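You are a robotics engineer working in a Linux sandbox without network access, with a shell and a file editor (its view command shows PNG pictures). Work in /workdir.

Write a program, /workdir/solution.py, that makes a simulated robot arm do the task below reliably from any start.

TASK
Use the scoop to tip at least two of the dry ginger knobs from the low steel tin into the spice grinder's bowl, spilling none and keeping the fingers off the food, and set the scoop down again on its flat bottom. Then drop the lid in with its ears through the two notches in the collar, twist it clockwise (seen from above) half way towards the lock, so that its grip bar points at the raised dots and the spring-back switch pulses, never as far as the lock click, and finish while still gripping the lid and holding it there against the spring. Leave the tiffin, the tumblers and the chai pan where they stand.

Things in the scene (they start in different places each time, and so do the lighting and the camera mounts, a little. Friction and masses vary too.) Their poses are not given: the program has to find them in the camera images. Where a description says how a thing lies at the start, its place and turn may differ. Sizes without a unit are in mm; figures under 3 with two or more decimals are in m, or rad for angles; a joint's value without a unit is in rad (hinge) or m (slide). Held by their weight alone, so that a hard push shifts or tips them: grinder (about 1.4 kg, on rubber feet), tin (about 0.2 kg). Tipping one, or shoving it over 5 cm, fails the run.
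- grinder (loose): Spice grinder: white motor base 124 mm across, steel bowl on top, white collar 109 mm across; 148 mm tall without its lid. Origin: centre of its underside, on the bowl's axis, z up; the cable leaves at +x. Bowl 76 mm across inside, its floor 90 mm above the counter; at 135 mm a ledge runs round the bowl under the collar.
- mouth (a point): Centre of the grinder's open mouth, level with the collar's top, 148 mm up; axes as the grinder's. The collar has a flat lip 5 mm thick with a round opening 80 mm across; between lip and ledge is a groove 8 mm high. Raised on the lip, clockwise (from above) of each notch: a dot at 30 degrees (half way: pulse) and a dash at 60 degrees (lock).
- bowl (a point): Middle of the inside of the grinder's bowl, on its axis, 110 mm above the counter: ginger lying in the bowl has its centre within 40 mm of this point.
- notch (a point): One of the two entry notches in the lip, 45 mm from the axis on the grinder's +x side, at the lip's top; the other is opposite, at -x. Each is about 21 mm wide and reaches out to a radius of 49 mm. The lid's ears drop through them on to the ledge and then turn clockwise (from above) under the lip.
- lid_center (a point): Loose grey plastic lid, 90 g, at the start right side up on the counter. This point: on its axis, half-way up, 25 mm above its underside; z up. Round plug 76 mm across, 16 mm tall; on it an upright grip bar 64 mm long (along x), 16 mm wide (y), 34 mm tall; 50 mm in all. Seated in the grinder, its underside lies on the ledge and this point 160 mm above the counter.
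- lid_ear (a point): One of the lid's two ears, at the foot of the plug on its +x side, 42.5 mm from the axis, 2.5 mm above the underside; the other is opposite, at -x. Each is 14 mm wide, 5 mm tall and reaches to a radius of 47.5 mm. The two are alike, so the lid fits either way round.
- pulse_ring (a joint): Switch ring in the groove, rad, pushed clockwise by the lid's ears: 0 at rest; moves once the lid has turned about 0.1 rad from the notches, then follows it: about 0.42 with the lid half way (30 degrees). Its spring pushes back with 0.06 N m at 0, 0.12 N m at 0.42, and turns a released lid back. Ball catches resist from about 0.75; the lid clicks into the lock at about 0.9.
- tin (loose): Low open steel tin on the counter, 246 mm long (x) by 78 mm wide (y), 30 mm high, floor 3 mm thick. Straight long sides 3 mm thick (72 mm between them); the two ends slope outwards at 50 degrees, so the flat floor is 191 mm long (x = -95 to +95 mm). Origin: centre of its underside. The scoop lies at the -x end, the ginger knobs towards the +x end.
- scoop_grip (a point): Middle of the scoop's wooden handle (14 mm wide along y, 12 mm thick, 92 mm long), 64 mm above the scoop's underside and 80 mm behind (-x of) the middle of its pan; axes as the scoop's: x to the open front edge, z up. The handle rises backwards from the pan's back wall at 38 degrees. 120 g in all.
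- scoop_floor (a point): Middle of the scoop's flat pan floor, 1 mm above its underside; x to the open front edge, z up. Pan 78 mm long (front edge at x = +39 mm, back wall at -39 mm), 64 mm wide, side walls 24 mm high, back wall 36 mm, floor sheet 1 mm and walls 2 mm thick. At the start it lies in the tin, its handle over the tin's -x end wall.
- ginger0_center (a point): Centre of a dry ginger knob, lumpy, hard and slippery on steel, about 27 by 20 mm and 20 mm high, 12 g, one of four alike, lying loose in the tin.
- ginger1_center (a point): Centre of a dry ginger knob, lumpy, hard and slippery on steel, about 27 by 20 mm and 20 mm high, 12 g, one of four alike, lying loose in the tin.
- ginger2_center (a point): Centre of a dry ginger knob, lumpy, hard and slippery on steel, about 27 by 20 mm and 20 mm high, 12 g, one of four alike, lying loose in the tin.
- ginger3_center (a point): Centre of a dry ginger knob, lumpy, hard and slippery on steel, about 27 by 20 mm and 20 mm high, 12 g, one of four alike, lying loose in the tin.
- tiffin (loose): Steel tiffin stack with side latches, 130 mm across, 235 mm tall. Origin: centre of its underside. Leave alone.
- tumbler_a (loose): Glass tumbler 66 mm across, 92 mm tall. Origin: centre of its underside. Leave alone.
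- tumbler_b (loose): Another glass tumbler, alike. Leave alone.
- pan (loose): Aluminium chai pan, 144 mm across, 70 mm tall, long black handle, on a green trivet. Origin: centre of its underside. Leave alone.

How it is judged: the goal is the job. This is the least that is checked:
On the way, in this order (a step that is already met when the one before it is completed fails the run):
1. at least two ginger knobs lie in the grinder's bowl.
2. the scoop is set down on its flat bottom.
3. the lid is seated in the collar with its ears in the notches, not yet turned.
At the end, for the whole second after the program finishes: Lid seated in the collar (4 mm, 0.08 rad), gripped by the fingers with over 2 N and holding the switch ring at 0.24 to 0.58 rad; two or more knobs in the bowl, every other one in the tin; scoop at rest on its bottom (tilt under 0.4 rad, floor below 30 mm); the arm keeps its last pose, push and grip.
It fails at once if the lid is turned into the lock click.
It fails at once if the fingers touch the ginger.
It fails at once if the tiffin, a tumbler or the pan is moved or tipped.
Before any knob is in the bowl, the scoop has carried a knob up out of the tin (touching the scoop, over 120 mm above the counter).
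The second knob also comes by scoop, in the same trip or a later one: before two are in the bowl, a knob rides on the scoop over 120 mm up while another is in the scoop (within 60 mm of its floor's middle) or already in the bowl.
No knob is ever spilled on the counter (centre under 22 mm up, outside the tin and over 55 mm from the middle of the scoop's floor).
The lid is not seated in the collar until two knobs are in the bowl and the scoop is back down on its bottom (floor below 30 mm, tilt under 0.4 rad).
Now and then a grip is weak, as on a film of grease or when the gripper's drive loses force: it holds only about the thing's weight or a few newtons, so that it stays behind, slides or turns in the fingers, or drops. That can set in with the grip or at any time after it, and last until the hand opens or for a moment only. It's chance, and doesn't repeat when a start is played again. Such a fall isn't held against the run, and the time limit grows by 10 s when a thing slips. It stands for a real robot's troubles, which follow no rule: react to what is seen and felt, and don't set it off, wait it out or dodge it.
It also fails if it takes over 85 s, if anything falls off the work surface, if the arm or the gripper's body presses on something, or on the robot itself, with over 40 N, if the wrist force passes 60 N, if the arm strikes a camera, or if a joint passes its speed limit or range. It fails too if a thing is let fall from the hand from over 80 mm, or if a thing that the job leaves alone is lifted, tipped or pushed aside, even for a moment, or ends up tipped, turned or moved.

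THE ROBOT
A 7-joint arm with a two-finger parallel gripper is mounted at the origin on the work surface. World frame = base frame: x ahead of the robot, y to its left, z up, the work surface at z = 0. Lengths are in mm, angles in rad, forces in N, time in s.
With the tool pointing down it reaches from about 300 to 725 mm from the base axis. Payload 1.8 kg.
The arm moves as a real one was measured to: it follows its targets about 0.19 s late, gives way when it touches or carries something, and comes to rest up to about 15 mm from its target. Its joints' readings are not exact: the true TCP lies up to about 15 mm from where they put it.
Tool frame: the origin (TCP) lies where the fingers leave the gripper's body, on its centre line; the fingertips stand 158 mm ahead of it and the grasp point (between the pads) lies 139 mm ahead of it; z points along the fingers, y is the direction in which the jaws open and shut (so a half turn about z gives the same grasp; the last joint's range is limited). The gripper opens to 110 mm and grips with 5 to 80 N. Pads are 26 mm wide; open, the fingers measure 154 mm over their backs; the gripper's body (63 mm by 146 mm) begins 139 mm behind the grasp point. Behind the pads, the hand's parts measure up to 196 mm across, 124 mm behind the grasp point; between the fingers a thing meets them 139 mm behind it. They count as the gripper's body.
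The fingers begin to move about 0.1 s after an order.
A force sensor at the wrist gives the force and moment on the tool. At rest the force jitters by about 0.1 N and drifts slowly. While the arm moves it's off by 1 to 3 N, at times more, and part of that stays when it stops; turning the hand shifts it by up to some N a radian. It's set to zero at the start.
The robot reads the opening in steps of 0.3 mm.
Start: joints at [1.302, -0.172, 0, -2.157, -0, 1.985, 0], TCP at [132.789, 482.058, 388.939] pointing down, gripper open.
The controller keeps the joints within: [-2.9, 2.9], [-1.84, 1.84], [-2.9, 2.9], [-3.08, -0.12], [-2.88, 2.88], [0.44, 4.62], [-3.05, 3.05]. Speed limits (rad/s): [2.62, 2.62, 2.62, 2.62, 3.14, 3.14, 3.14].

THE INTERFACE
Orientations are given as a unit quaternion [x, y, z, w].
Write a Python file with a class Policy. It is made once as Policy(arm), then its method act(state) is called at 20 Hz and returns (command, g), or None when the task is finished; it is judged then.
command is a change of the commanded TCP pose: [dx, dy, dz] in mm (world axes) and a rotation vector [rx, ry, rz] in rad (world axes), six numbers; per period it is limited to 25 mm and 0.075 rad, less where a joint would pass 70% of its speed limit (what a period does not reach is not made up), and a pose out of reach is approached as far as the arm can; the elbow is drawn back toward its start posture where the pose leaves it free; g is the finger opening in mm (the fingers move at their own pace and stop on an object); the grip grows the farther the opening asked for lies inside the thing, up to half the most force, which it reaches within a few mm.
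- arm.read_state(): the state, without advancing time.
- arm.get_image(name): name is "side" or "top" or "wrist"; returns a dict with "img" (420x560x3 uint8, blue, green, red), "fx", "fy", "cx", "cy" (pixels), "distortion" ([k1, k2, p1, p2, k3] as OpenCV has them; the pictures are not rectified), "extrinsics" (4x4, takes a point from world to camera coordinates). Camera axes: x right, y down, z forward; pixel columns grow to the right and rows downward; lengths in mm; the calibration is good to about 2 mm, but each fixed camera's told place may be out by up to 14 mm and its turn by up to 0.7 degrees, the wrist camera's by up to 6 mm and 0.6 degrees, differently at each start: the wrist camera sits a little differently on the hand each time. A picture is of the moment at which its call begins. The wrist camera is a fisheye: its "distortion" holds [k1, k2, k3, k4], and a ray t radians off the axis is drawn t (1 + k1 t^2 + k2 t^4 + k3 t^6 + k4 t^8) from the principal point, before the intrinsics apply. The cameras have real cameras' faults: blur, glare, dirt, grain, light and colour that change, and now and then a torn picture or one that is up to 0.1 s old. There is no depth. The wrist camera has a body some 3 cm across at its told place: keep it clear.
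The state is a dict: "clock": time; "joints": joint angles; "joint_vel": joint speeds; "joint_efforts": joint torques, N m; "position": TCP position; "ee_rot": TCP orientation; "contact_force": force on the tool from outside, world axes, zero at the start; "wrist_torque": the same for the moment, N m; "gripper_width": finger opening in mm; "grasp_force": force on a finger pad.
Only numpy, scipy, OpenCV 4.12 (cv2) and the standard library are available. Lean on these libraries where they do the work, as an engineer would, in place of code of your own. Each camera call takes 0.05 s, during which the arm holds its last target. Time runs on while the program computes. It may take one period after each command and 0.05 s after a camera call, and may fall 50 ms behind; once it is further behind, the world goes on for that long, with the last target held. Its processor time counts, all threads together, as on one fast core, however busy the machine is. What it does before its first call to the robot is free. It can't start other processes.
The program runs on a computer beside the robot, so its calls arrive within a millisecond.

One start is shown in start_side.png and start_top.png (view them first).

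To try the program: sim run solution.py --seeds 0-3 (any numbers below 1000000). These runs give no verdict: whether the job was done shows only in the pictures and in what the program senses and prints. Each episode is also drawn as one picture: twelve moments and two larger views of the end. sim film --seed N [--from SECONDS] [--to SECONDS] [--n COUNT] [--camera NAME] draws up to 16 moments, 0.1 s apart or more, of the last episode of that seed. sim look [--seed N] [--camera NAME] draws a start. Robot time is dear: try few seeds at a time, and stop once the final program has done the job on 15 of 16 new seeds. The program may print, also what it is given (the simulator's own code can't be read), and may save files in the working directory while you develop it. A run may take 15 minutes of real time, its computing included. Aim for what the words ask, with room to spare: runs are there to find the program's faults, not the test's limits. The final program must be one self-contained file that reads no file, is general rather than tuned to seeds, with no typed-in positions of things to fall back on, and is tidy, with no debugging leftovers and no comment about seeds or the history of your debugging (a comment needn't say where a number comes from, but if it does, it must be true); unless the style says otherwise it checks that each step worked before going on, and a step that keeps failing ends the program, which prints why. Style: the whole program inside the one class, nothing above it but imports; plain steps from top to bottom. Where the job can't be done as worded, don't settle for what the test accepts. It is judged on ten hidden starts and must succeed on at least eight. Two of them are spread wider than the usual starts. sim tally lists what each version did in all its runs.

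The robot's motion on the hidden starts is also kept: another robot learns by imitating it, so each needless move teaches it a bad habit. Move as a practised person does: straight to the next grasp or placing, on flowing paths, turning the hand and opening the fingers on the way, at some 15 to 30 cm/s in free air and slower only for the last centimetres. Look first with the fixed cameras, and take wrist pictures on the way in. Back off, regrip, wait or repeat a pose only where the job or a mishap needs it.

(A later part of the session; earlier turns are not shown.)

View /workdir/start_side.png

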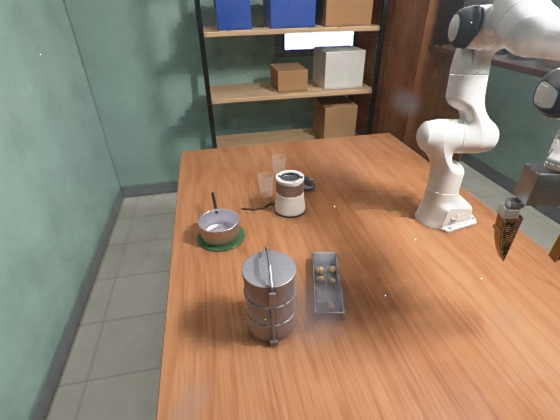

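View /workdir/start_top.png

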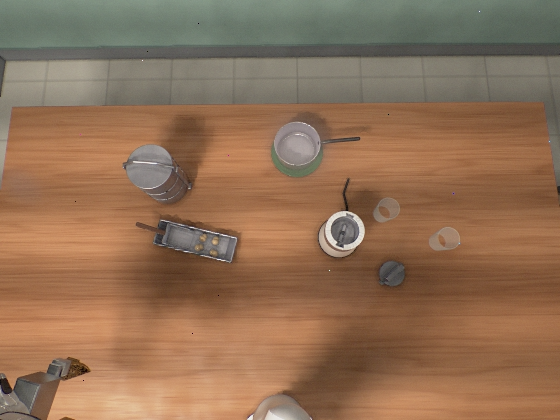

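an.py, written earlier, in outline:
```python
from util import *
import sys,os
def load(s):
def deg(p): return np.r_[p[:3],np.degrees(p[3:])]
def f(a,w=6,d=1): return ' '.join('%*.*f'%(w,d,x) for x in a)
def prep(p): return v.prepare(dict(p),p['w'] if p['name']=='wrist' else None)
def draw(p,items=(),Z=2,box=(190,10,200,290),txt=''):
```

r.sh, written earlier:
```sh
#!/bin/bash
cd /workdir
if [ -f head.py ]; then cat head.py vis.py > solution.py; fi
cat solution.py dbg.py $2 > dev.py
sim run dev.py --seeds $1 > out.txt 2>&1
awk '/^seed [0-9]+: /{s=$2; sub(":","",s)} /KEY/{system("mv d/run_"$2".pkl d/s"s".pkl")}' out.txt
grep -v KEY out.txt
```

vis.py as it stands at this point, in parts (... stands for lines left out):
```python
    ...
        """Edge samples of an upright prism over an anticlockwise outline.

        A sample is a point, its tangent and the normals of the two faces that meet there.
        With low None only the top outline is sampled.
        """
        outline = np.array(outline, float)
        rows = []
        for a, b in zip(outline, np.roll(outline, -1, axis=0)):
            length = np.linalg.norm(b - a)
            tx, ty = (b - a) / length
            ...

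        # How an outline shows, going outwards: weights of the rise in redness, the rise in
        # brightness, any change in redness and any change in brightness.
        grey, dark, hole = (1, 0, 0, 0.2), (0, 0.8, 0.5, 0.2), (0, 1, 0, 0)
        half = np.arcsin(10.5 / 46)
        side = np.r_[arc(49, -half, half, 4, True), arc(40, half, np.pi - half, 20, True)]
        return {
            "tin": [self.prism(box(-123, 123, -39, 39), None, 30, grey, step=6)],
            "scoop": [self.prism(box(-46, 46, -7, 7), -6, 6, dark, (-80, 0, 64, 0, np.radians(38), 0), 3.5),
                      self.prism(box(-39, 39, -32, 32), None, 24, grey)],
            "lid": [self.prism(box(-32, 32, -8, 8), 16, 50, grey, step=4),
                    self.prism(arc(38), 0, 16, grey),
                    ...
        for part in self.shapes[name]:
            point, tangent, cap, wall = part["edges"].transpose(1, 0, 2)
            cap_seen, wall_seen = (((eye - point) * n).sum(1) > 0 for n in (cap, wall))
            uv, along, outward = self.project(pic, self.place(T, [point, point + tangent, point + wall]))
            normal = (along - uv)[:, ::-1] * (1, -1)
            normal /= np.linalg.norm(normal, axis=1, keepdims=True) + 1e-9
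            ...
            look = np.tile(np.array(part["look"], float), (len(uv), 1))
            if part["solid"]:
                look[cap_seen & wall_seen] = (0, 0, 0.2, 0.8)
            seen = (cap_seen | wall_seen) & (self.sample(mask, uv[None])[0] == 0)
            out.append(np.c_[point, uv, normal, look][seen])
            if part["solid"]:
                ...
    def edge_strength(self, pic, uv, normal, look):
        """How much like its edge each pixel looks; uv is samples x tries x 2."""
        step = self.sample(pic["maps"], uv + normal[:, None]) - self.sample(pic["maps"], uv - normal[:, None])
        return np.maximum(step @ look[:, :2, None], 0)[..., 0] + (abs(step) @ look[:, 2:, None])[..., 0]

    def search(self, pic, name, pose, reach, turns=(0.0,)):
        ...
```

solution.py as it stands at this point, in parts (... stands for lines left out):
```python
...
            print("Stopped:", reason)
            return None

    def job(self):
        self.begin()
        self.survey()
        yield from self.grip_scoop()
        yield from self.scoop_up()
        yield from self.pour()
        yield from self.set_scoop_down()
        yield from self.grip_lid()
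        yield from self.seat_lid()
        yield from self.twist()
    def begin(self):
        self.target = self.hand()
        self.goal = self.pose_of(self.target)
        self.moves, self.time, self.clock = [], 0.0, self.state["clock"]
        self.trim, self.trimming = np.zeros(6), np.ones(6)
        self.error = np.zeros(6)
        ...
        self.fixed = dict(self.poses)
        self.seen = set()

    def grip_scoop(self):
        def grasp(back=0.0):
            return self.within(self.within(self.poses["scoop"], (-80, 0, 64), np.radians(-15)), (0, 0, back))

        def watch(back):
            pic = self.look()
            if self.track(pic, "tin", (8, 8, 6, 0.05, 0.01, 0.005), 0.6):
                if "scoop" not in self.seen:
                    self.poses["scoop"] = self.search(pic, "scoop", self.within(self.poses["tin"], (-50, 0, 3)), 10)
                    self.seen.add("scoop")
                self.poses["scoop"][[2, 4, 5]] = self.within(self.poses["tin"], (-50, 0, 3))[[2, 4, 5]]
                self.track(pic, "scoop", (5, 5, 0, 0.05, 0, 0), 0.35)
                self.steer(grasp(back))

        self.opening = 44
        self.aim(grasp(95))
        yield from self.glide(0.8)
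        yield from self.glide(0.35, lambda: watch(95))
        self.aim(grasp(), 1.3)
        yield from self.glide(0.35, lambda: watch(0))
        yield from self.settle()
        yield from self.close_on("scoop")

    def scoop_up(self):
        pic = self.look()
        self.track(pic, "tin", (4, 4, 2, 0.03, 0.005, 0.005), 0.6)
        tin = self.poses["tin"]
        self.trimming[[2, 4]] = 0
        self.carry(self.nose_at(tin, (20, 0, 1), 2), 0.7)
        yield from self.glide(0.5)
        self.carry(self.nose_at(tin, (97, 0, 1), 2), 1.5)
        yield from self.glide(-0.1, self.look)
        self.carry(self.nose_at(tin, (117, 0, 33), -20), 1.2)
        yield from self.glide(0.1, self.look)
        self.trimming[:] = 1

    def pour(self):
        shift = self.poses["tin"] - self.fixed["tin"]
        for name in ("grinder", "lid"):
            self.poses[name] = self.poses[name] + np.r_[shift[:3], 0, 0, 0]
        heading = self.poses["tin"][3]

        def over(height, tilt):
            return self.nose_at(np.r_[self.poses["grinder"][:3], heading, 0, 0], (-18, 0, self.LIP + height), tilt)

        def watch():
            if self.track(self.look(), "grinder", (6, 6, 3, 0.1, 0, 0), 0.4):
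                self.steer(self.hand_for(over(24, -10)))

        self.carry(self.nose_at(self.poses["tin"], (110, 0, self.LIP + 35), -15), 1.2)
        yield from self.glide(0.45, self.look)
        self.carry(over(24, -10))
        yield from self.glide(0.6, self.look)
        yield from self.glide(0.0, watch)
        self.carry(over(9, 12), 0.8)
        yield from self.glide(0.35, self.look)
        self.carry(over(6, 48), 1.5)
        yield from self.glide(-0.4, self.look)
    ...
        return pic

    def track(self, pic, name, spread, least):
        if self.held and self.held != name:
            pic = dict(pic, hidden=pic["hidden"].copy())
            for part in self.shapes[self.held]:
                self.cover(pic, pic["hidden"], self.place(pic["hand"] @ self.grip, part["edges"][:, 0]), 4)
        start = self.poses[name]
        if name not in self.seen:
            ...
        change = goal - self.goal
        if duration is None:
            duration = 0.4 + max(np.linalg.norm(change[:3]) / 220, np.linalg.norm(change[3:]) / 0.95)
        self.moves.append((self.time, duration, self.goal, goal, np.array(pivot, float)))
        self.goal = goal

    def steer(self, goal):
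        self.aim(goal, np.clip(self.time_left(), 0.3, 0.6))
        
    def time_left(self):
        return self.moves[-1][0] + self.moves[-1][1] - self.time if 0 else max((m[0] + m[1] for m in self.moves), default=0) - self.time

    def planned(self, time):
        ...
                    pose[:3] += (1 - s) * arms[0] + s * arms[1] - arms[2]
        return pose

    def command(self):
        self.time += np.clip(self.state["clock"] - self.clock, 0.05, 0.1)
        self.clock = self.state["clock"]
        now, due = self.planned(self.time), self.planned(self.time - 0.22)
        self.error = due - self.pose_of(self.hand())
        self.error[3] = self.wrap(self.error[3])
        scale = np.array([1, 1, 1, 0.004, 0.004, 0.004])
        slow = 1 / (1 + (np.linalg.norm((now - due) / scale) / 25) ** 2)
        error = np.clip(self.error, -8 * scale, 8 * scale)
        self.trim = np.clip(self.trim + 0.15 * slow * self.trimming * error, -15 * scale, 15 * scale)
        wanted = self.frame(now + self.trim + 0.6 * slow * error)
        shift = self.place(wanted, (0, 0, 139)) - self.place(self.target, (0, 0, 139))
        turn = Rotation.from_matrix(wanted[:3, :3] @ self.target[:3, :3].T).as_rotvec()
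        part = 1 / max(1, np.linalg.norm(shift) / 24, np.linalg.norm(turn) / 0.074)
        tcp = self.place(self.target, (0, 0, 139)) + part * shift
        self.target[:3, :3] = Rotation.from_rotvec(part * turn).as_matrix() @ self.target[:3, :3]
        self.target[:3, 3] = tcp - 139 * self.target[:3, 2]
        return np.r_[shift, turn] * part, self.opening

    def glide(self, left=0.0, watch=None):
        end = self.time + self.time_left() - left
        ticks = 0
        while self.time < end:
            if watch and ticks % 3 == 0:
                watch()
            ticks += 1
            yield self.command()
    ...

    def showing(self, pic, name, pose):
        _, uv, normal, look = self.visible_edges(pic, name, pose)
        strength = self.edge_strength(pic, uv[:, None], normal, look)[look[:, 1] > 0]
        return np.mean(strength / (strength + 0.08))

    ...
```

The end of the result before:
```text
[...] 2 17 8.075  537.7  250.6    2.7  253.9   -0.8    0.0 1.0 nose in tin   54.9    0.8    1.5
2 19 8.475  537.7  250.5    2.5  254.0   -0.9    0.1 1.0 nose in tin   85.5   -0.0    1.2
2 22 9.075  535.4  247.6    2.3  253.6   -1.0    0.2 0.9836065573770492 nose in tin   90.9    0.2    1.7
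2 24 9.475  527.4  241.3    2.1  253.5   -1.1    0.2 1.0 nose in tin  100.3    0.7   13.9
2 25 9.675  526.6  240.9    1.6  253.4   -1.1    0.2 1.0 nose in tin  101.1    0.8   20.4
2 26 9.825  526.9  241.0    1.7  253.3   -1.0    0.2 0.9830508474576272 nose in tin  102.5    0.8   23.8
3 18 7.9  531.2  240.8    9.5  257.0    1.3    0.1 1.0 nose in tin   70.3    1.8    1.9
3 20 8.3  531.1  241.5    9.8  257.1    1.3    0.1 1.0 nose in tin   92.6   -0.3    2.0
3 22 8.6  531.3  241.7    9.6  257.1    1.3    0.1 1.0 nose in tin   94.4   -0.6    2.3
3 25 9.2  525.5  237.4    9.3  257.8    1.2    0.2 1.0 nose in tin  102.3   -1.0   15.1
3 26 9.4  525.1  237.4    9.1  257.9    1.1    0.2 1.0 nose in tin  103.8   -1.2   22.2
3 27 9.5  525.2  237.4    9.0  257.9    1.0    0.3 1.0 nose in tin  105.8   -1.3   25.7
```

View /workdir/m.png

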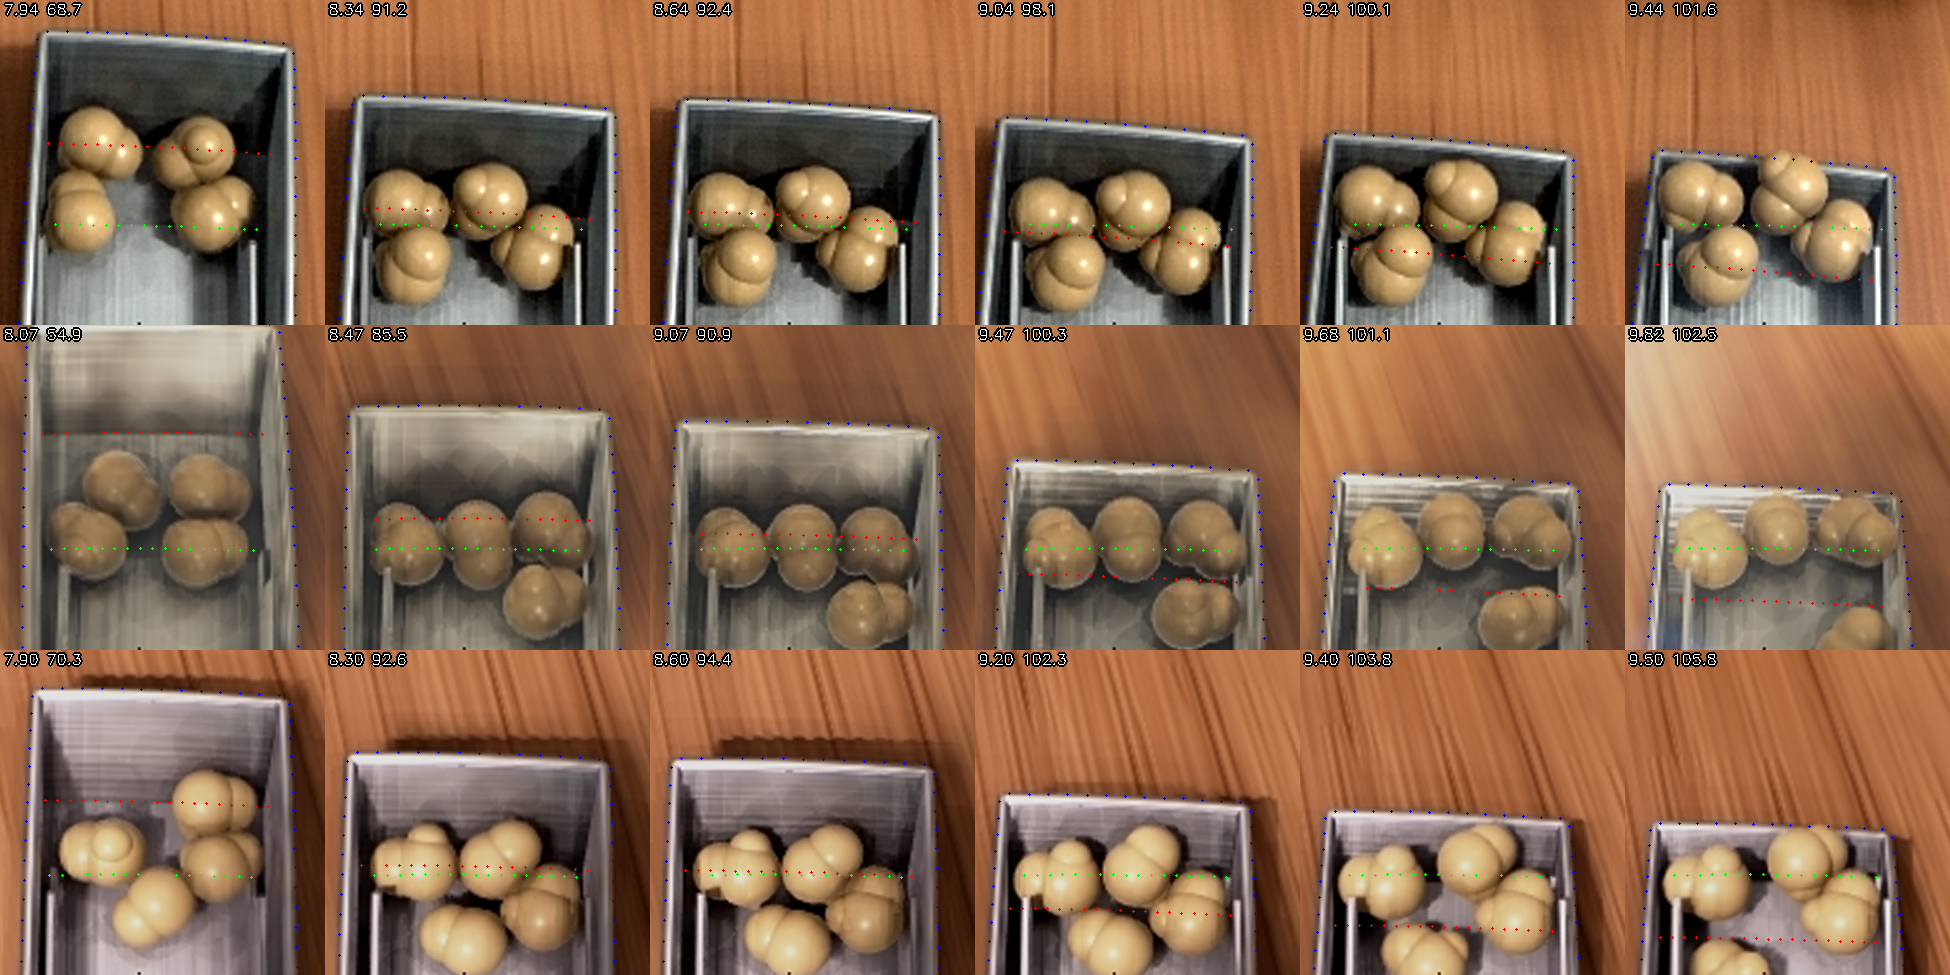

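```bash
cd /workdir; python3 - <<'E'
import re
s=open('vis.py').read()
s=s.replace('''        With low None only the top outline is sampled.''','''        With low None only the top outline is sampled; two corners give a single edge.''')
s=s.replace("for a, b in zip(outline, np.roll(outline, -1, axis=0)):","for a, b in zip(outline, np.roll(outline, -1, axis=0) if len(outline) > 2 else outline[1:]):")
s=s.replace("grey, dark, hole = (1, 0, 0, 0.2), (0, 0.8, 0.5, 0.2), (0, 1, 0, 0)","grey, sheet, dark, hole = (1, 0, 0, 0.2), (1, 0, 0, 0.5), (0, 0.8, 0.5, 0.2), (0, 1, 0, 0)")
s=s.replace('''box(-46, 46, -7, 7), -6, 6, dark, (-80, 0, 64, 0, np.radians(38), 0), 3.5),
                      self.prism(box(-39, 39, -32, 32), None, 24, grey)],''','''box(-40, 48, -6.7, 6.7), -5.5, 5.5, dark, (-80, 0, 64, 0, np.radians(38), 0), 3.5),
                      self.prism([(39, -29), (39, 29)], None, 1, sheet, step=2.5),
                      self.prism([(-39, 32), (-39, -32)], None, 36, sheet, step=3),
                      self.prism([(-36, -32), (23, -32)], None, 24, sheet, step=3),
                      self.prism([(23, 32), (-36, 32)], None, 24, sheet, step=3)],''')
s=s.replace("            uv, along, outward","            uv, along, outward")
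s=s.replace("seen = (cap_seen | wall_seen) &","seen = (cap_seen | wall_seen) &")
open('vis.py','w').write(s)

h=open('head.py').read()
a=h.index("    def command(self):");b=h.index("    def glide(")
h=h[:a]+'''    def command(self):
        """One period's order: the planned pose, with feedback against the joints' friction."""
        clock = self.state["clock"]
        period = max(clock - self.history[-1][0], 0.05)
        self.time += min(period, 0.1)
        now = self.planned(self.time)
        self.history = self.history[-12:] + [(clock, now)]
        times, plans = zip(*self.history)
        sent = (np.searchsorted(times, clock - np.arange(0.075, 0.35, 0.05)) - 1).clip(0)
        error = np.array(plans)[sent].mean(0) - self.pose_of(self.hand())
        error[3] = self.wrap(error[3])
        rate, self.error = (error - self.error) / period, error
        unit = np.array([1, 1, 1, 0.004, 0.004, 0.004])
        error = error.clip(-8 * unit, 8 * unit)
        self.trim = (self.trim + 5 * min(period, 0.1) * self.trimming * error).clip(-30 * unit, 30 * unit)
        wanted = self.frame(now + self.trim + error + 0.07 * rate)
        tcp = self.place(self.target, (0, 0, 139))
        shift = self.place(wanted, (0, 0, 139)) - tcp
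        turn = Rotation.from_matrix(wanted[:3, :3] @ self.target[:3, :3].T).as_rotvec()
        part = 1 / max(1, np.linalg.norm(shift) / 24, np.linalg.norm(turn) / 0.074)
        self.target[:3, :3] = Rotation.from_rotvec(part * turn).as_matrix() @ self.target[:3, :3]
        self.target[:3, 3] = tcp + part * shift - 139 * self.target[:3, 2]
        return np.r_[shift, turn] * part, self.opening

'''+h[b:]
h=h.replace('''self.moves, self.time, self.clock = [], 0.0, self.state["clock"]''','''self.moves, self.time, self.history = [], 0.0, [(self.state["clock"], self.goal)]''')
h=h.replace("return self.moves[-1][0] + self.moves[-1][1] - self.time if 0 else max(","return max(")
a=h.index("    def grip_scoop(self):");b=h.index("    def pour(")
h=h[:a]+'''    def grip_scoop(self):
        def grasp(above=0.0):
            return self.within(self.poses["scoop"], (-80, 0, 64 + above), lean)

        def watch(above):
            if self.see_scoop_in_tin(self.look()):
                self.steer(grasp(above))

        for lean in np.radians(np.arange(-15, 11, 5)):
            if self.stretch(grasp(85)) < 675:
                break
        self.opening = 44
        self.aim(grasp(85))
        yield from self.glide(0.8)
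        yield from self.glide(0.35, lambda: watch(85))
        self.aim(grasp(), 1.3)
        yield from self.glide(0.3, lambda: watch(0))
        yield from self.settle()
        yield from self.close_on("scoop")
        pic = self.look()
        if self.see_scoop_in_tin(pic):
            self.grip = np.linalg.inv(pic["hand"]) @ self.frame(self.poses["scoop"])

    def see_scoop_in_tin(self, pic):
        if not self.track(pic, "tin", (8, 8, 6, 0.05, 0.01, 0.005), 0.6):
            return False
        resting = self.within(self.poses["tin"], (-50, 0, 3))
        first = "scoop" not in self.seen
        scoop = resting if first else np.r_[self.poses["scoop"][:2], resting[2], self.poses["scoop"][3], resting[4:]]
        self.poses["scoop"] = self.search(pic, "scoop", scoop, 10 if first else 6, np.radians((-3, 0, 3)) if first else (0,))
        self.seen.add("scoop")
        return self.track(pic, "scoop", (5, 5, 0, 0.05, 0, 0), 0.3)

    def stretch(self, pose):
        """How far the wrist is from the shoulder in a pose; the arm is straight at 719."""
        x, y, z = self.within(pose, (0, 0, 330))[:3]
        return np.hypot(np.hypot(x, y) - 88, z - 333)

    def scoop_up(self):
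        def stroke(x, z, tilt, duration, left):
            def watch():
                if self.track(self.look(), "tin", (4, 4, 1, 0.03, 0.003, 0.003), 0.6):
                    self.steer(self.hand_for(self.nose_at(self.poses["tin"], (x, 0, z), tilt)))

            self.carry(self.nose_at(self.poses["tin"], (x, 0, z), tilt), duration)
            yield from self.glide(left, watch)

        self.trimming[[2, 4]] = 0
        yield from stroke(20, 2, 1.5, 0.7, 0.5)
        yield from stroke(97, 2, 1.5, 1.5, 0.0)
        self.trimming[:] = 1
        yield from stroke(108, 15, -8, 0.9, 0.2)
        yield from stroke(98, 42, -25, 1.0, 0.0)
        yield from self.glide(-0.3, self.look)

'''+h[b:]
h=h.replace('''        if self.held and self.held != name:
            pic = dict(pic, hidden=pic["hidden"].copy())
            for part in self.shapes[self.held]:
                self.cover(pic, pic["hidden"], self.place(pic["hand"] @ self.grip, part["edges"][:, 0]), 4)''','''        if self.held and self.held != name and name != "tin":
            pic = dict(pic, hidden=pic["hidden"].copy())
            parts = [part["edges"][:, 0] for part in self.shapes[self.held]]
            for points in parts if self.held == "lid" else [np.vstack(parts)]:
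                self.cover(pic, pic["hidden"], self.place(pic["hand"] @ self.grip, points), 3)''')
h=h.replace('''    def steer(self, goal):
        self.aim(goal, np.clip(self.time_left(), 0.3, 0.6))
        ''','''    def steer(self, goal):
        self.aim(goal, 0.4)
        self.moves[-1] += ()
''')
h=h.replace('''        self.moves.append((self.time, duration, self.goal, goal, np.array(pivot, float)))
''','''        self.moves.append((self.time, duration, self.goal, goal, np.array(pivot, float)))
        self.arrival = self.time + duration
''')
h=h.replace('''        self.aim(goal, 0.4)
        self.moves[-1] += ()
''','''        arrival = self.arrival
        self.aim(goal, 0.4)
        self.arrival = arrival
''')
h=h.replace("end = self.time + self.time_left() - left","end = self.arrival - left")
h=h.replace("step @ look[:, :2, None]","step @ look[:, :2, None]")
h=h.replace("[look[:, 1] > 0]","[look[:, 1] > 0]")
open('head.py','w').write(h)
open('x_scoop.py','w').write('''
    def job(self):
        self.begin(); self.survey()
        yield from self.grip_scoop()
        yield from self.scoop_up()
        self.carry(self.nose_at(self.poses["tin"], (98, 0, 130), -20), 0.9)
        yield from self.glide(-0.1, self.look)
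''')
E
cat > t4.py <<'E'
from an import *
O=[]
for s in sys.argv[1:]:
    L,P,F=load(s);I=[i for i,p in enumerate(P) if p['phase'].startswith('scoop_up')]
    R=[]
    for i in I:
        ff=[x for x in F if x[0]==i and x[1]=='tin']
        if ff and P[i]['grip'] is not None:
            q=ff[0][3];nose=v.place(np.linalg.inv(v.frame(q))@prep(P[i])['hand']@P[i]['grip'],v.NOSE);R.append((i,nose,q))
    print(s,' '.join('(%.0f,%.0f,%.0f)'%tuple(r[1]) for r in R),'tin moved',f(deg(R[-1][2]-R[0][2])[:4]))
    pick=[R[k][0] for k in (5,7,9,11,13) if k<len(R)]+[I[-1],min(I[-1]+5,len(P)-1)]
    pick=([pick[0]]*7+pick)[-7:]
    O+=[draw(P[i],(),2,(230,25,140,180),txt='s%s'%s) for i in pick]
grid(O,7)
E
time ./r.sh 1-4 x_scoop.py | grep -v drawn; python3 t4.py 1 2 3 4; python3 an.py log 1 0 12 4; python3 an.py fits 1 0 6.5
```

View /workdir/m.png

```text
seed 1: ran (12.59 s, 0.54 s of it while the program computed)
  peaks (forces smoothed over 0.04 s; joint_speed as a share of its limit): {'wrist_N': 5.34, 'joint_speed': 0.37}
  printed:
seed 2: ran (12.53 s, 0.53 s of it while the program computed)
  peaks (forces smoothed over 0.04 s; joint_speed as a share of its limit): {'wrist_N': 7.93, 'joint_speed': 0.39}
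  printed:
seed 3: ran (12.55 s, 0.35 s of it while the program computed)
  peaks (forces smoothed over 0.04 s; joint_speed as a share of its limit): {'wrist_N': 6.05, 'joint_speed': 0.38}
  printed:
seed 4: ran (12.78 s, 0.28 s of it while the program computed)
  peaks (forces smoothed over 0.04 s; joint_speed as a share of its limit): {'wrist_N': 4.39, 'joint_speed': 0.38}
  printed:
4 run
1 (-11,4,3) (-11,3,3) (2,3,2) (33,3,3) (54,-2,0) (60,-4,0) (77,-0,-0) (94,1,1) (94,-3,0) (97,-3,1) (99,0,3) (102,-3,9) (102,-3,12) (102,3,11) (111,-1,21) (107,-1,24) (101,-2,32) tin moved   -1.3   -5.1   -0.1   -0.3
2 (-16,3,3) (-15,3,2) (-8,4,2) (14,2,4) (48,-1,0) (48,-1,5) (63,-1,0) (81,0,5) (91,2,1) (92,1,3) (93,1,2) (93,1,2) (98,-1,7) (101,-0,10) (102,1,11) (110,-0,19) (109,-1,27) (102,-2,31) tin moved   -6.7  -12.4   -3.2   -2.0
3 (-11,0,3) (-11,1,3) (-7,3,2) (15,3,1) (47,-1,2) (48,-3,1) (61,-3,1) (81,2,1) (91,-2,3) (94,-3,1) (95,-2,3) (95,-2,3) (98,-3,7) (99,-3,10) (98,-0,13) (104,0,17) (109,-1,26) (96,-2,30) tin moved   -2.3  -18.8    0.6   -0.3
4 (-13,2,3) (-13,2,3) (-3,3,3) (20,1,4) (45,-3,4) (48,-3,3) (65,-1,3) (84,3,4) (92,-3,4) (93,-3,3) (93,-2,5) (93,-2,4) (95,-3,7) (99,-3,10) (99,1,12) (103,1,17) (105,-2,27) (95,-1,30) tin moved   -1.7  -19.0    1.1   -0.2
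 0.00 grip_scoop/glide    132.8  482.1  249.8   74.6    0.0    0.0 |e -0.0 -0.0  0.0  0.0  0.0  0.0 |t -0.0 -0.0  0.0  0.0 |F  0.0  0.0  0.0  0.00 -0.00  0.00 |110.4 0.0
 0.89 grip_scoop/glide    133.0  482.0  249.8   74.6    0.0    0.0 |e  0.8 -0.0 -0.2 -0.4 -0.0 -0.0 |t  0.5 -0.0 -0.1 -0.0 |F -0.3  0.0 -0.1  0.01  0.04  0.00 |84.6 0.0
 1.09 grip_scoop/glide    138.1  480.5  249.1   72.1    0.1    0.0 |e  1.4  1.2 -1.0 -0.4 -0.2 -0.0 |t  1.7  0.6 -0.8 -0.1 |F -1.1  0.5  0.4  0.02  0.04  0.01 |44.9 0.0
 1.29 grip_scoop/glide    150.8  480.1  246.0   67.1   -0.2    0.1 |e  0.4  1.0 -0.8 -0.3 -0.2 -0.1 |t  2.5  2.2 -1.8 -0.5 |F -0.4 -0.1  1.1  0.01  0.00  0.01 |44.1 0.0
 1.49 grip_scoop/glide    166.7  479.8  240.4   59.5   -0.6    0.2 |e  2.1  0.3  0.4 -0.2 -0.3 -0.2 |t  3.8  2.4 -1.9 -0.7 |F -0.9  0.3  0.2 -0.01  0.07  0.01 |44.1 0.0
 1.69 grip_scoop/glide    191.4  478.6  235.4   49.7   -1.5   -0.0 |e  0.2  0.3 -0.3 -0.2 -0.0  0.0 |t  5.0  2.8 -1.9 -0.9 |F -1.1 -0.4 -0.1 -0.00  0.03  0.01 |44.1 0.0
 1.89 grip_scoop/glide    217.6  475.3  227.1   38.1   -2.0   -0.0 |e  1.3  2.1  1.1 -0.2 -0.2  0.0 |t  5.5  4.1 -1.5 -1.0 |F -1.4 -0.3  1.2 -0.03  0.09  0.01 |44.1 0.0
 2.09 grip_scoop/glide    247.7  472.9  219.1   24.9   -3.0   -0.2 |e  2.1  2.9  1.4 -0.2 -0.0  0.2 |t  7.5  7.0  0.2 -1.0 |F -1.0 -0.2 -0.6 -0.03  0.13  0.01 |44.1 0.0
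 2.29 grip_scoop/glide    282.3  472.8  213.3   10.6   -3.8   -0.1 |e  1.0  1.1 -1.2 -0.1 -0.0  0.1 |t  9.1  8.6 -0.3 -1.1 |F -0.5  0.5  1.3  0.04  0.13  0.00 |44.1 0.0
 2.49 grip_scoop/glide    317.1  470.6  202.4   -4.3   -4.7   -0.3 |e  1.1  1.5  0.9 -0.1 -0.1  0.3 |t  9.8 10.1 -0.3 -1.1 |F -1.7  0.6 -0.3  0.03  0.17 -0.00 |44.1 0.0
 2.69 grip_scoop/glide    353.2  472.8  194.5  -19.3   -5.7    0.4 |e  0.2 -2.6  0.1 -0.1  0.1 -0.4 |t 10.8  9.3  0.4 -1.1 |F -2.5  0.2  0.8  0.18  0.17 -0.00 |44.1 0.0
 2.89 grip_scoop/glide    388.5  467.8  185.6  -34.0   -6.4   -0.0 |e -0.6  0.5  0.3 -0.0 -0.1  0.0 |t 10.2  7.6  0.4 -1.2 |F -2.9  1.2  0.2  0.15  0.15 -0.03 |44.1 0.0
 3.09 grip_scoop/glide    422.3  466.5  177.9  -47.8   -7.8    0.2 |e -2.1  0.0 -0.2 -0.1  0.4 -0.2 |t  8.7  8.6  0.6 -1.0 |F -2.7  1.6 -1.4  0.33  0.10 -0.02 |44.1 0.0
 3.29 grip_scoop/glide    450.2  463.9  170.4  -60.4   -8.6   -0.0 |e -0.5  1.1 -0.0 -0.0  0.5  0.0 |t  7.4  9.1  0.3 -0.4 |F -2.2  2.7 -1.0  0.35  0.11 -0.04 |44.1 0.0
 3.54 grip_scoop/glide    482.7  461.8  162.9  -72.7   -9.1    0.1 |e -1.3  0.5  0.9 -0.7  0.2 -0.1 |t  5.1 10.6  0.8 -0.1 |F -3.6  2.0 -1.5  0.43 -0.01 -0.02 |44.1 0.0
 3.84 grip_scoop/glide    525.7  450.4  169.9  -85.8   -9.5    0.1 |e  0.5 -0.3 -1.8  0.2  0.1 -0.0 |t  9.8  8.6  1.4  0.2 |F -1.8  3.2 -0.0  0.41 -0.17 -0.04 |44.1 0.0
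 4.14 grip_scoop/glide    551.6  444.8  163.4  -93.0   -9.4   -0.2 |e -5.1  0.4  0.6  1.1 -0.1  0.2 |t -0.8 14.2 -2.8  0.0 |F -1.0  2.4  0.6  0.32 -0.20 -0.04 |44.1 0.0
 4.39 grip_scoop/glide    546.3  453.0  145.1  -93.4   -9.6   -0.4 |e  3.8 -10.6  2.4  0.7  0.3  0.5 |t  3.5  5.2  2.3  0.4 |F -3.2  3.0  0.6  0.43 -0.02 -0.07 |44.1 0.0
 4.64 grip_scoop/glide    558.3  442.9  122.9  -93.1   -9.0    0.1 |e -8.1  0.5 -1.5  1.0 -0.2 -0.0 |t -3.9  0.8 -1.2  0.1 |F  0.5  1.2  1.4  0.24 -0.36 -0.01 |44.1 0.0
 4.89 grip_scoop/settle/  543.8  447.2   89.8  -91.3   -9.2   -0.5 |e  6.0 -5.2  6.6 -0.6  0.2  0.5 |t -1.1 -1.5  6.1  0.4 |F -3.4  3.5 -1.7  0.57  0.05 -0.09 |44.1 0.0
 5.09 grip_scoop/settle/  552.2  440.5   85.4  -91.9   -8.8    0.2 |e -2.6  2.1 -3.1 -0.2  0.0 -0.1 |t -0.7 -3.9  6.8  0.3 |F -1.8  2.3  0.6  0.31 -0.22 -0.03 |44.1 0.0
 5.29 grip_scoop/settle   548.8  440.4   77.8  -91.9   -8.6   -0.2 |e  0.8  2.8 -0.3 -0.5 -0.1  0.3 |t -2.3  1.1  4.7  0.4 |F -2.2  1.6 -0.9  0.33 -0.17 -0.04 |44.1 0.0
 5.49 grip_scoop/settle   545.2  445.1   76.8  -92.1   -8.7   -0.0 |e  4.4 -1.9  0.5 -0.3 -0.1  0.0 |t  2.1 -0.7  5.2  0.2 |F -2.4  3.0 -0.2  0.43 -0.05 -0.06 |44.1 0.0
 5.69 grip_scoop/settle   550.2  439.4   77.1  -92.6   -8.8    0.1 |e -0.7  3.8  0.2  0.2  0.0 -0.1 |t  3.1  1.4  5.5  0.2 |F -1.8  1.8 -0.4  0.28 -0.21 -0.04 |44.1 0.0
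 5.89 grip_scoop/close_o  548.2  444.3   78.1  -92.1   -8.5    0.1 |e  1.4 -1.0 -0.8 -0.2 -0.2 -0.1 |t  3.2  2.8  5.1  0.1 |F -2.5  2.9 -0.4  0.40 -0.11 -0.06 |44.1 0.0
 6.09 grip_scoop/close_o  548.8  444.0   78.4  -92.3   -8.6    0.3 |e  0.8 -0.8 -1.1 -0.1 -0.2 -0.2 |t  4.8  1.0  4.0 -0.1 |F -2.6  2.7 -0.2  0.33 -0.02 -0.07 |18.0 0.1
 6.29 grip_scoop/close_o  550.0  442.6   78.3  -92.4   -8.5    0.1 |e -0.4  0.6 -1.0  0.1 -0.3 -0.1 |t  4.4  1.5  3.0 -0.3 |F -2.3  2.2  0.5  0.13 -0.02 -0.07 |11.7 39.9
 6.59 scoop_up/stroke/gl  549.7  443.1   78.1  -92.3   -8.8    0.2 |e -0.2 -0.1 -0.8 -0.1  0.0 -0.2 |t  4.2  1.8  2.7 -0.4 |F -2.1  2.2  0.5  0.14 -0.08 -0.03 |11.7 39.9
 6.84 scoop_up/stroke/gl  550.5  442.1   78.2  -92.4   -8.5    0.0 |e -2.3 -6.7 -0.3  0.1  0.2  0.1 |t  2.6 -2.5  2.7 -0.4 |F -3.3  6.0  1.8  1.08  0.30 -0.15 |11.7 39.9
 7.14 scoop_up/stroke/gl  549.9  414.0   79.1  -93.0   -7.6    0.2 |e -5.5 -6.0 -0.0  0.8  0.1 -0.0 |t -5.1 -13.4  2.7 -0.4 |F -2.6  5.7  2.6  0.72  0.13 -0.11 |11.7 39.9
 7.39 scoop_up/stroke/gl  543.1  379.5   78.4  -92.6   -7.6    0.0 |e -0.3  7.2  1.0  0.3  0.4  0.2 |t -8.7 -8.6  2.7 -0.4 |F -2.0  1.1 -0.4  0.29 -0.24 -0.01 |13.1 8.9
 7.64 scoop_up/stroke/gl  538.2  371.1   78.0  -92.3   -7.5    0.2 |e  3.8 -4.1  1.3 -0.2  0.4  0.0 |t -4.6 -8.3  2.7 -0.4 |F -2.8  4.4 -0.2  0.73 -0.10 -0.05 |10.9 40.0
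 7.94 scoop_up/stroke/gl  543.1  339.4   77.8  -92.8   -7.5    0.1 |e -2.5  5.9  1.8  0.2  0.3  0.1 |t -4.9 -7.1  2.7 -0.4 |F -1.0  1.6  0.4  0.37 -0.23 -0.04 |10.6 40.0
 8.19 scoop_up/stroke/gl  536.6  335.3   77.8  -92.1   -7.5    0.1 |e  3.3 -1.2  1.9 -0.2  0.3  0.1 |t -3.8 -3.7  3.2 -0.3 |F -2.1  3.1 -1.0  0.35 -0.23  0.00 |10.9 40.0
 8.49 scoop_up/stroke/gl  539.2  329.2   78.9  -92.4   -7.6    0.3 |e  0.2  2.0  0.8  0.1 -0.2 -0.1 |t -0.5 -5.2  5.5 -0.2 |F -1.7  3.5 -0.8  0.76 -0.05 -0.14 |10.9 40.0
 8.74 scoop_up/stroke/gl  534.7  328.2   79.4  -91.2   -9.8    0.2 |e  4.9  3.3 -1.9 -1.2 -0.8 -0.0 |t  2.2 -1.2  4.5 -1.1 |F -2.0  2.0 -2.0  0.64 -0.26 -0.03 |10.9 40.0
 9.04 scoop_up/stroke/gl  538.7  332.2   72.3  -92.0  -14.7   -0.0 |e  0.7 -2.6  1.2 -0.2 -0.4  0.1 |t  8.4 -1.5  2.4 -1.8 |F -2.8  4.1  1.3  1.06  0.23 -0.20 |10.9 40.0
 9.29 scoop_up/stroke/gl  537.3  328.0   72.8  -92.1  -18.1   -0.2 |e  1.3  2.4 -1.5 -0.2  0.1  0.2 |t  8.4 -2.5  2.8 -2.0 |F -2.1  3.3 -1.7  0.99 -0.15 -0.05 |10.9 40.0
 9.54 scoop_up/stroke/gl  537.1  334.1   67.4  -92.2  -22.2   -0.4 |e  1.4  2.2 -0.0 -0.3 -0.7  0.3 |t 10.7  3.1  1.0 -2.3 |F -2.0  2.6 -1.8  1.28 -0.26 -0.03 |10.9 40.0
 9.84 scoop_up/stroke/gl  538.3  344.0   59.0  -92.1  -30.5   -0.5 |e  0.6 -0.3  2.2 -0.3  0.1  0.2 |t 13.2  3.7  3.1 -2.5 |F -2.0  2.9 -1.5  1.54 -0.21 -0.06 |10.9 40.0
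10.09 scoop_up/glide      541.5  348.3   54.4  -92.3  -33.6   -0.4 |e -2.5 -1.9  3.8  0.1  0.2  0.0 |t 10.8  1.8  7.4 -2.3 |F -1.7  3.1 -2.6  1.73 -0.21 -0.10 |10.9 40.0
10.39 glide               542.7  348.8   55.3  -92.5  -33.9   -0.1 |e -3.7 -2.6  2.5  0.3  0.2 -0.3 |t  5.9 -2.0 11.8 -2.0 |F -2.6  2.8 -2.5  1.81 -0.07 -0.21 |10.9 40.0
10.64 glide               543.3  348.8   62.8  -92.7  -33.6    0.2 |e -4.4 -2.7  4.2  0.5  0.3 -0.5 |t  0.7 -5.2 16.5 -1.6 |F -2.2  2.4 -3.6  1.80 -0.13 -0.15 |10.9 40.0
10.89 glide               544.1  348.2  101.9  -93.2  -31.9    1.0 |e -5.4 -3.1 -1.0  0.9  0.4 -1.3 |t -5.6 -9.2 20.0 -1.1 |F -2.0  3.6 -3.5  1.76 -0.24 -0.04 |10.9 40.0
11.19 glide               539.5  340.4  154.1  -92.6  -29.5    0.3 |e -1.0  3.4 -8.3  0.3  0.2 -0.6 |t -10.0 -7.1  8.8 -0.5 |F -2.3  2.8  0.0  1.40 -0.19 -0.03 |10.9 40.0
1  0.00                        tin        517.3   327.0     0.0    88.2    -0.0    -0.0  0.90  |  -2.7  -1.0   0.0  -1.8  -0.0
3  3.34 grip_scoop/glide       tin        542.2   315.9    14.4   266.0     0.2     0.0  0.97  |  -3.1  -1.1  14.4   1.8   0.2
3  3.34 grip_scoop/glide       scoop      542.9   366.1    17.5   -92.6     0.2     0.0  0.60  |   1.2   0.3   0.0   1.4  -0.0
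4  3.54 grip_scoop/glide       tin        543.7   314.8    14.3   266.4     0.3     0.0  0.99  |   1.5  -1.1  -0.1   0.4   0.1
4  3.54 grip_scoop/glide       scoop      544.2   369.1    17.6   -93.0     0.3     0.0  0.64  |  -0.7   1.0   0.0  -0.5  -0.0
5  3.74 grip_scoop/glide       tin        545.4   313.0    14.3   266.5     0.4     0.0  0.97  |   1.7  -1.8  -0.0   0.1   0.1
5  3.74 grip_scoop/glide       scoop      545.8   366.8    17.6   -93.3     0.4     0.0  0.71  |  -0.5  -0.3   0.0  -0.3   0.0
6  3.84 grip_scoop/glide       tin        547.0   311.9    15.2   267.1     0.6     0.0  0.98  |   1.6  -1.0   0.9   0.7   0.3
6  3.84 grip_scoop/glide       scoop      546.0   362.5    18.8   -93.2     0.6     0.0  0.52  |   0.2  -0.3   0.0   0.1   0.0
7  4.04 grip_scoop/glide       tin        545.9   311.6    11.1   266.4     0.7     0.0  0.99  |  -1.1  -0.3  -4.1  -0.8   0.0
7  4.04 grip_scoop/glide       scoop      547.6   364.9    14.7   -91.8     0.7     0.0  0.71  |   1.6   0.4  -0.0   1.4   0.0
8  4.24 grip_scoop/glide       tin        545.4   311.2    10.3   266.2     1.0     0.0  0.98  |  -0.5  -0.4  -0.8  -0.2   0.3
8  4.24 grip_scoop/glide       scoop      547.2   365.0    14.1   -92.3     1.0     0.0  0.75  |  -0.4   0.1  -0.0  -0.5   0.0
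9  4.44 grip_scoop/glide       tin        546.7   311.3     9.7   267.1     1.0     0.0  0.95  |   1.3   0.1  -0.6   0.9   0.0
9  4.44 grip_scoop/glide       scoop      547.7   361.9    13.6   -91.5     1.0     0.0  0.70  |   0.4   1.0  -0.0   0.9  -0.0
10  4.64 grip_scoop/glide       tin        545.1   311.7     7.5   266.7     1.2     0.0  0.97  |  -1.6   0.4  -2.2  -0.4   0.2
10  4.64 grip_scoop/glide       scoop      546.3   364.7    11.6   -92.4     1.2     0.0  0.70  |  -1.3   0.8  -0.0  -0.9  -0.0
11  6.39 grip_scoop/close_on/pause tin        544.5   311.8     7.1   266.6     1.1     0.0  1.00  |  -0.7   0.1  -0.4  -0.1  -0.2
11  6.39 grip_scoop/close_on/pause scoop      551.2   361.0    11.0   -93.7     1.1     0.0  0.69  |  -1.1   0.3  -0.0  -1.3   0.0
12  6.39 grip_scoop/close_on/pause tin        544.4   311.8     7.1   266.5     1.1     0.0  1.00  |  -0.0   0.0   0.0  -0.0  -0.0

real	1m40.240s
user	0m0.158s
sys	0m0.072s
```

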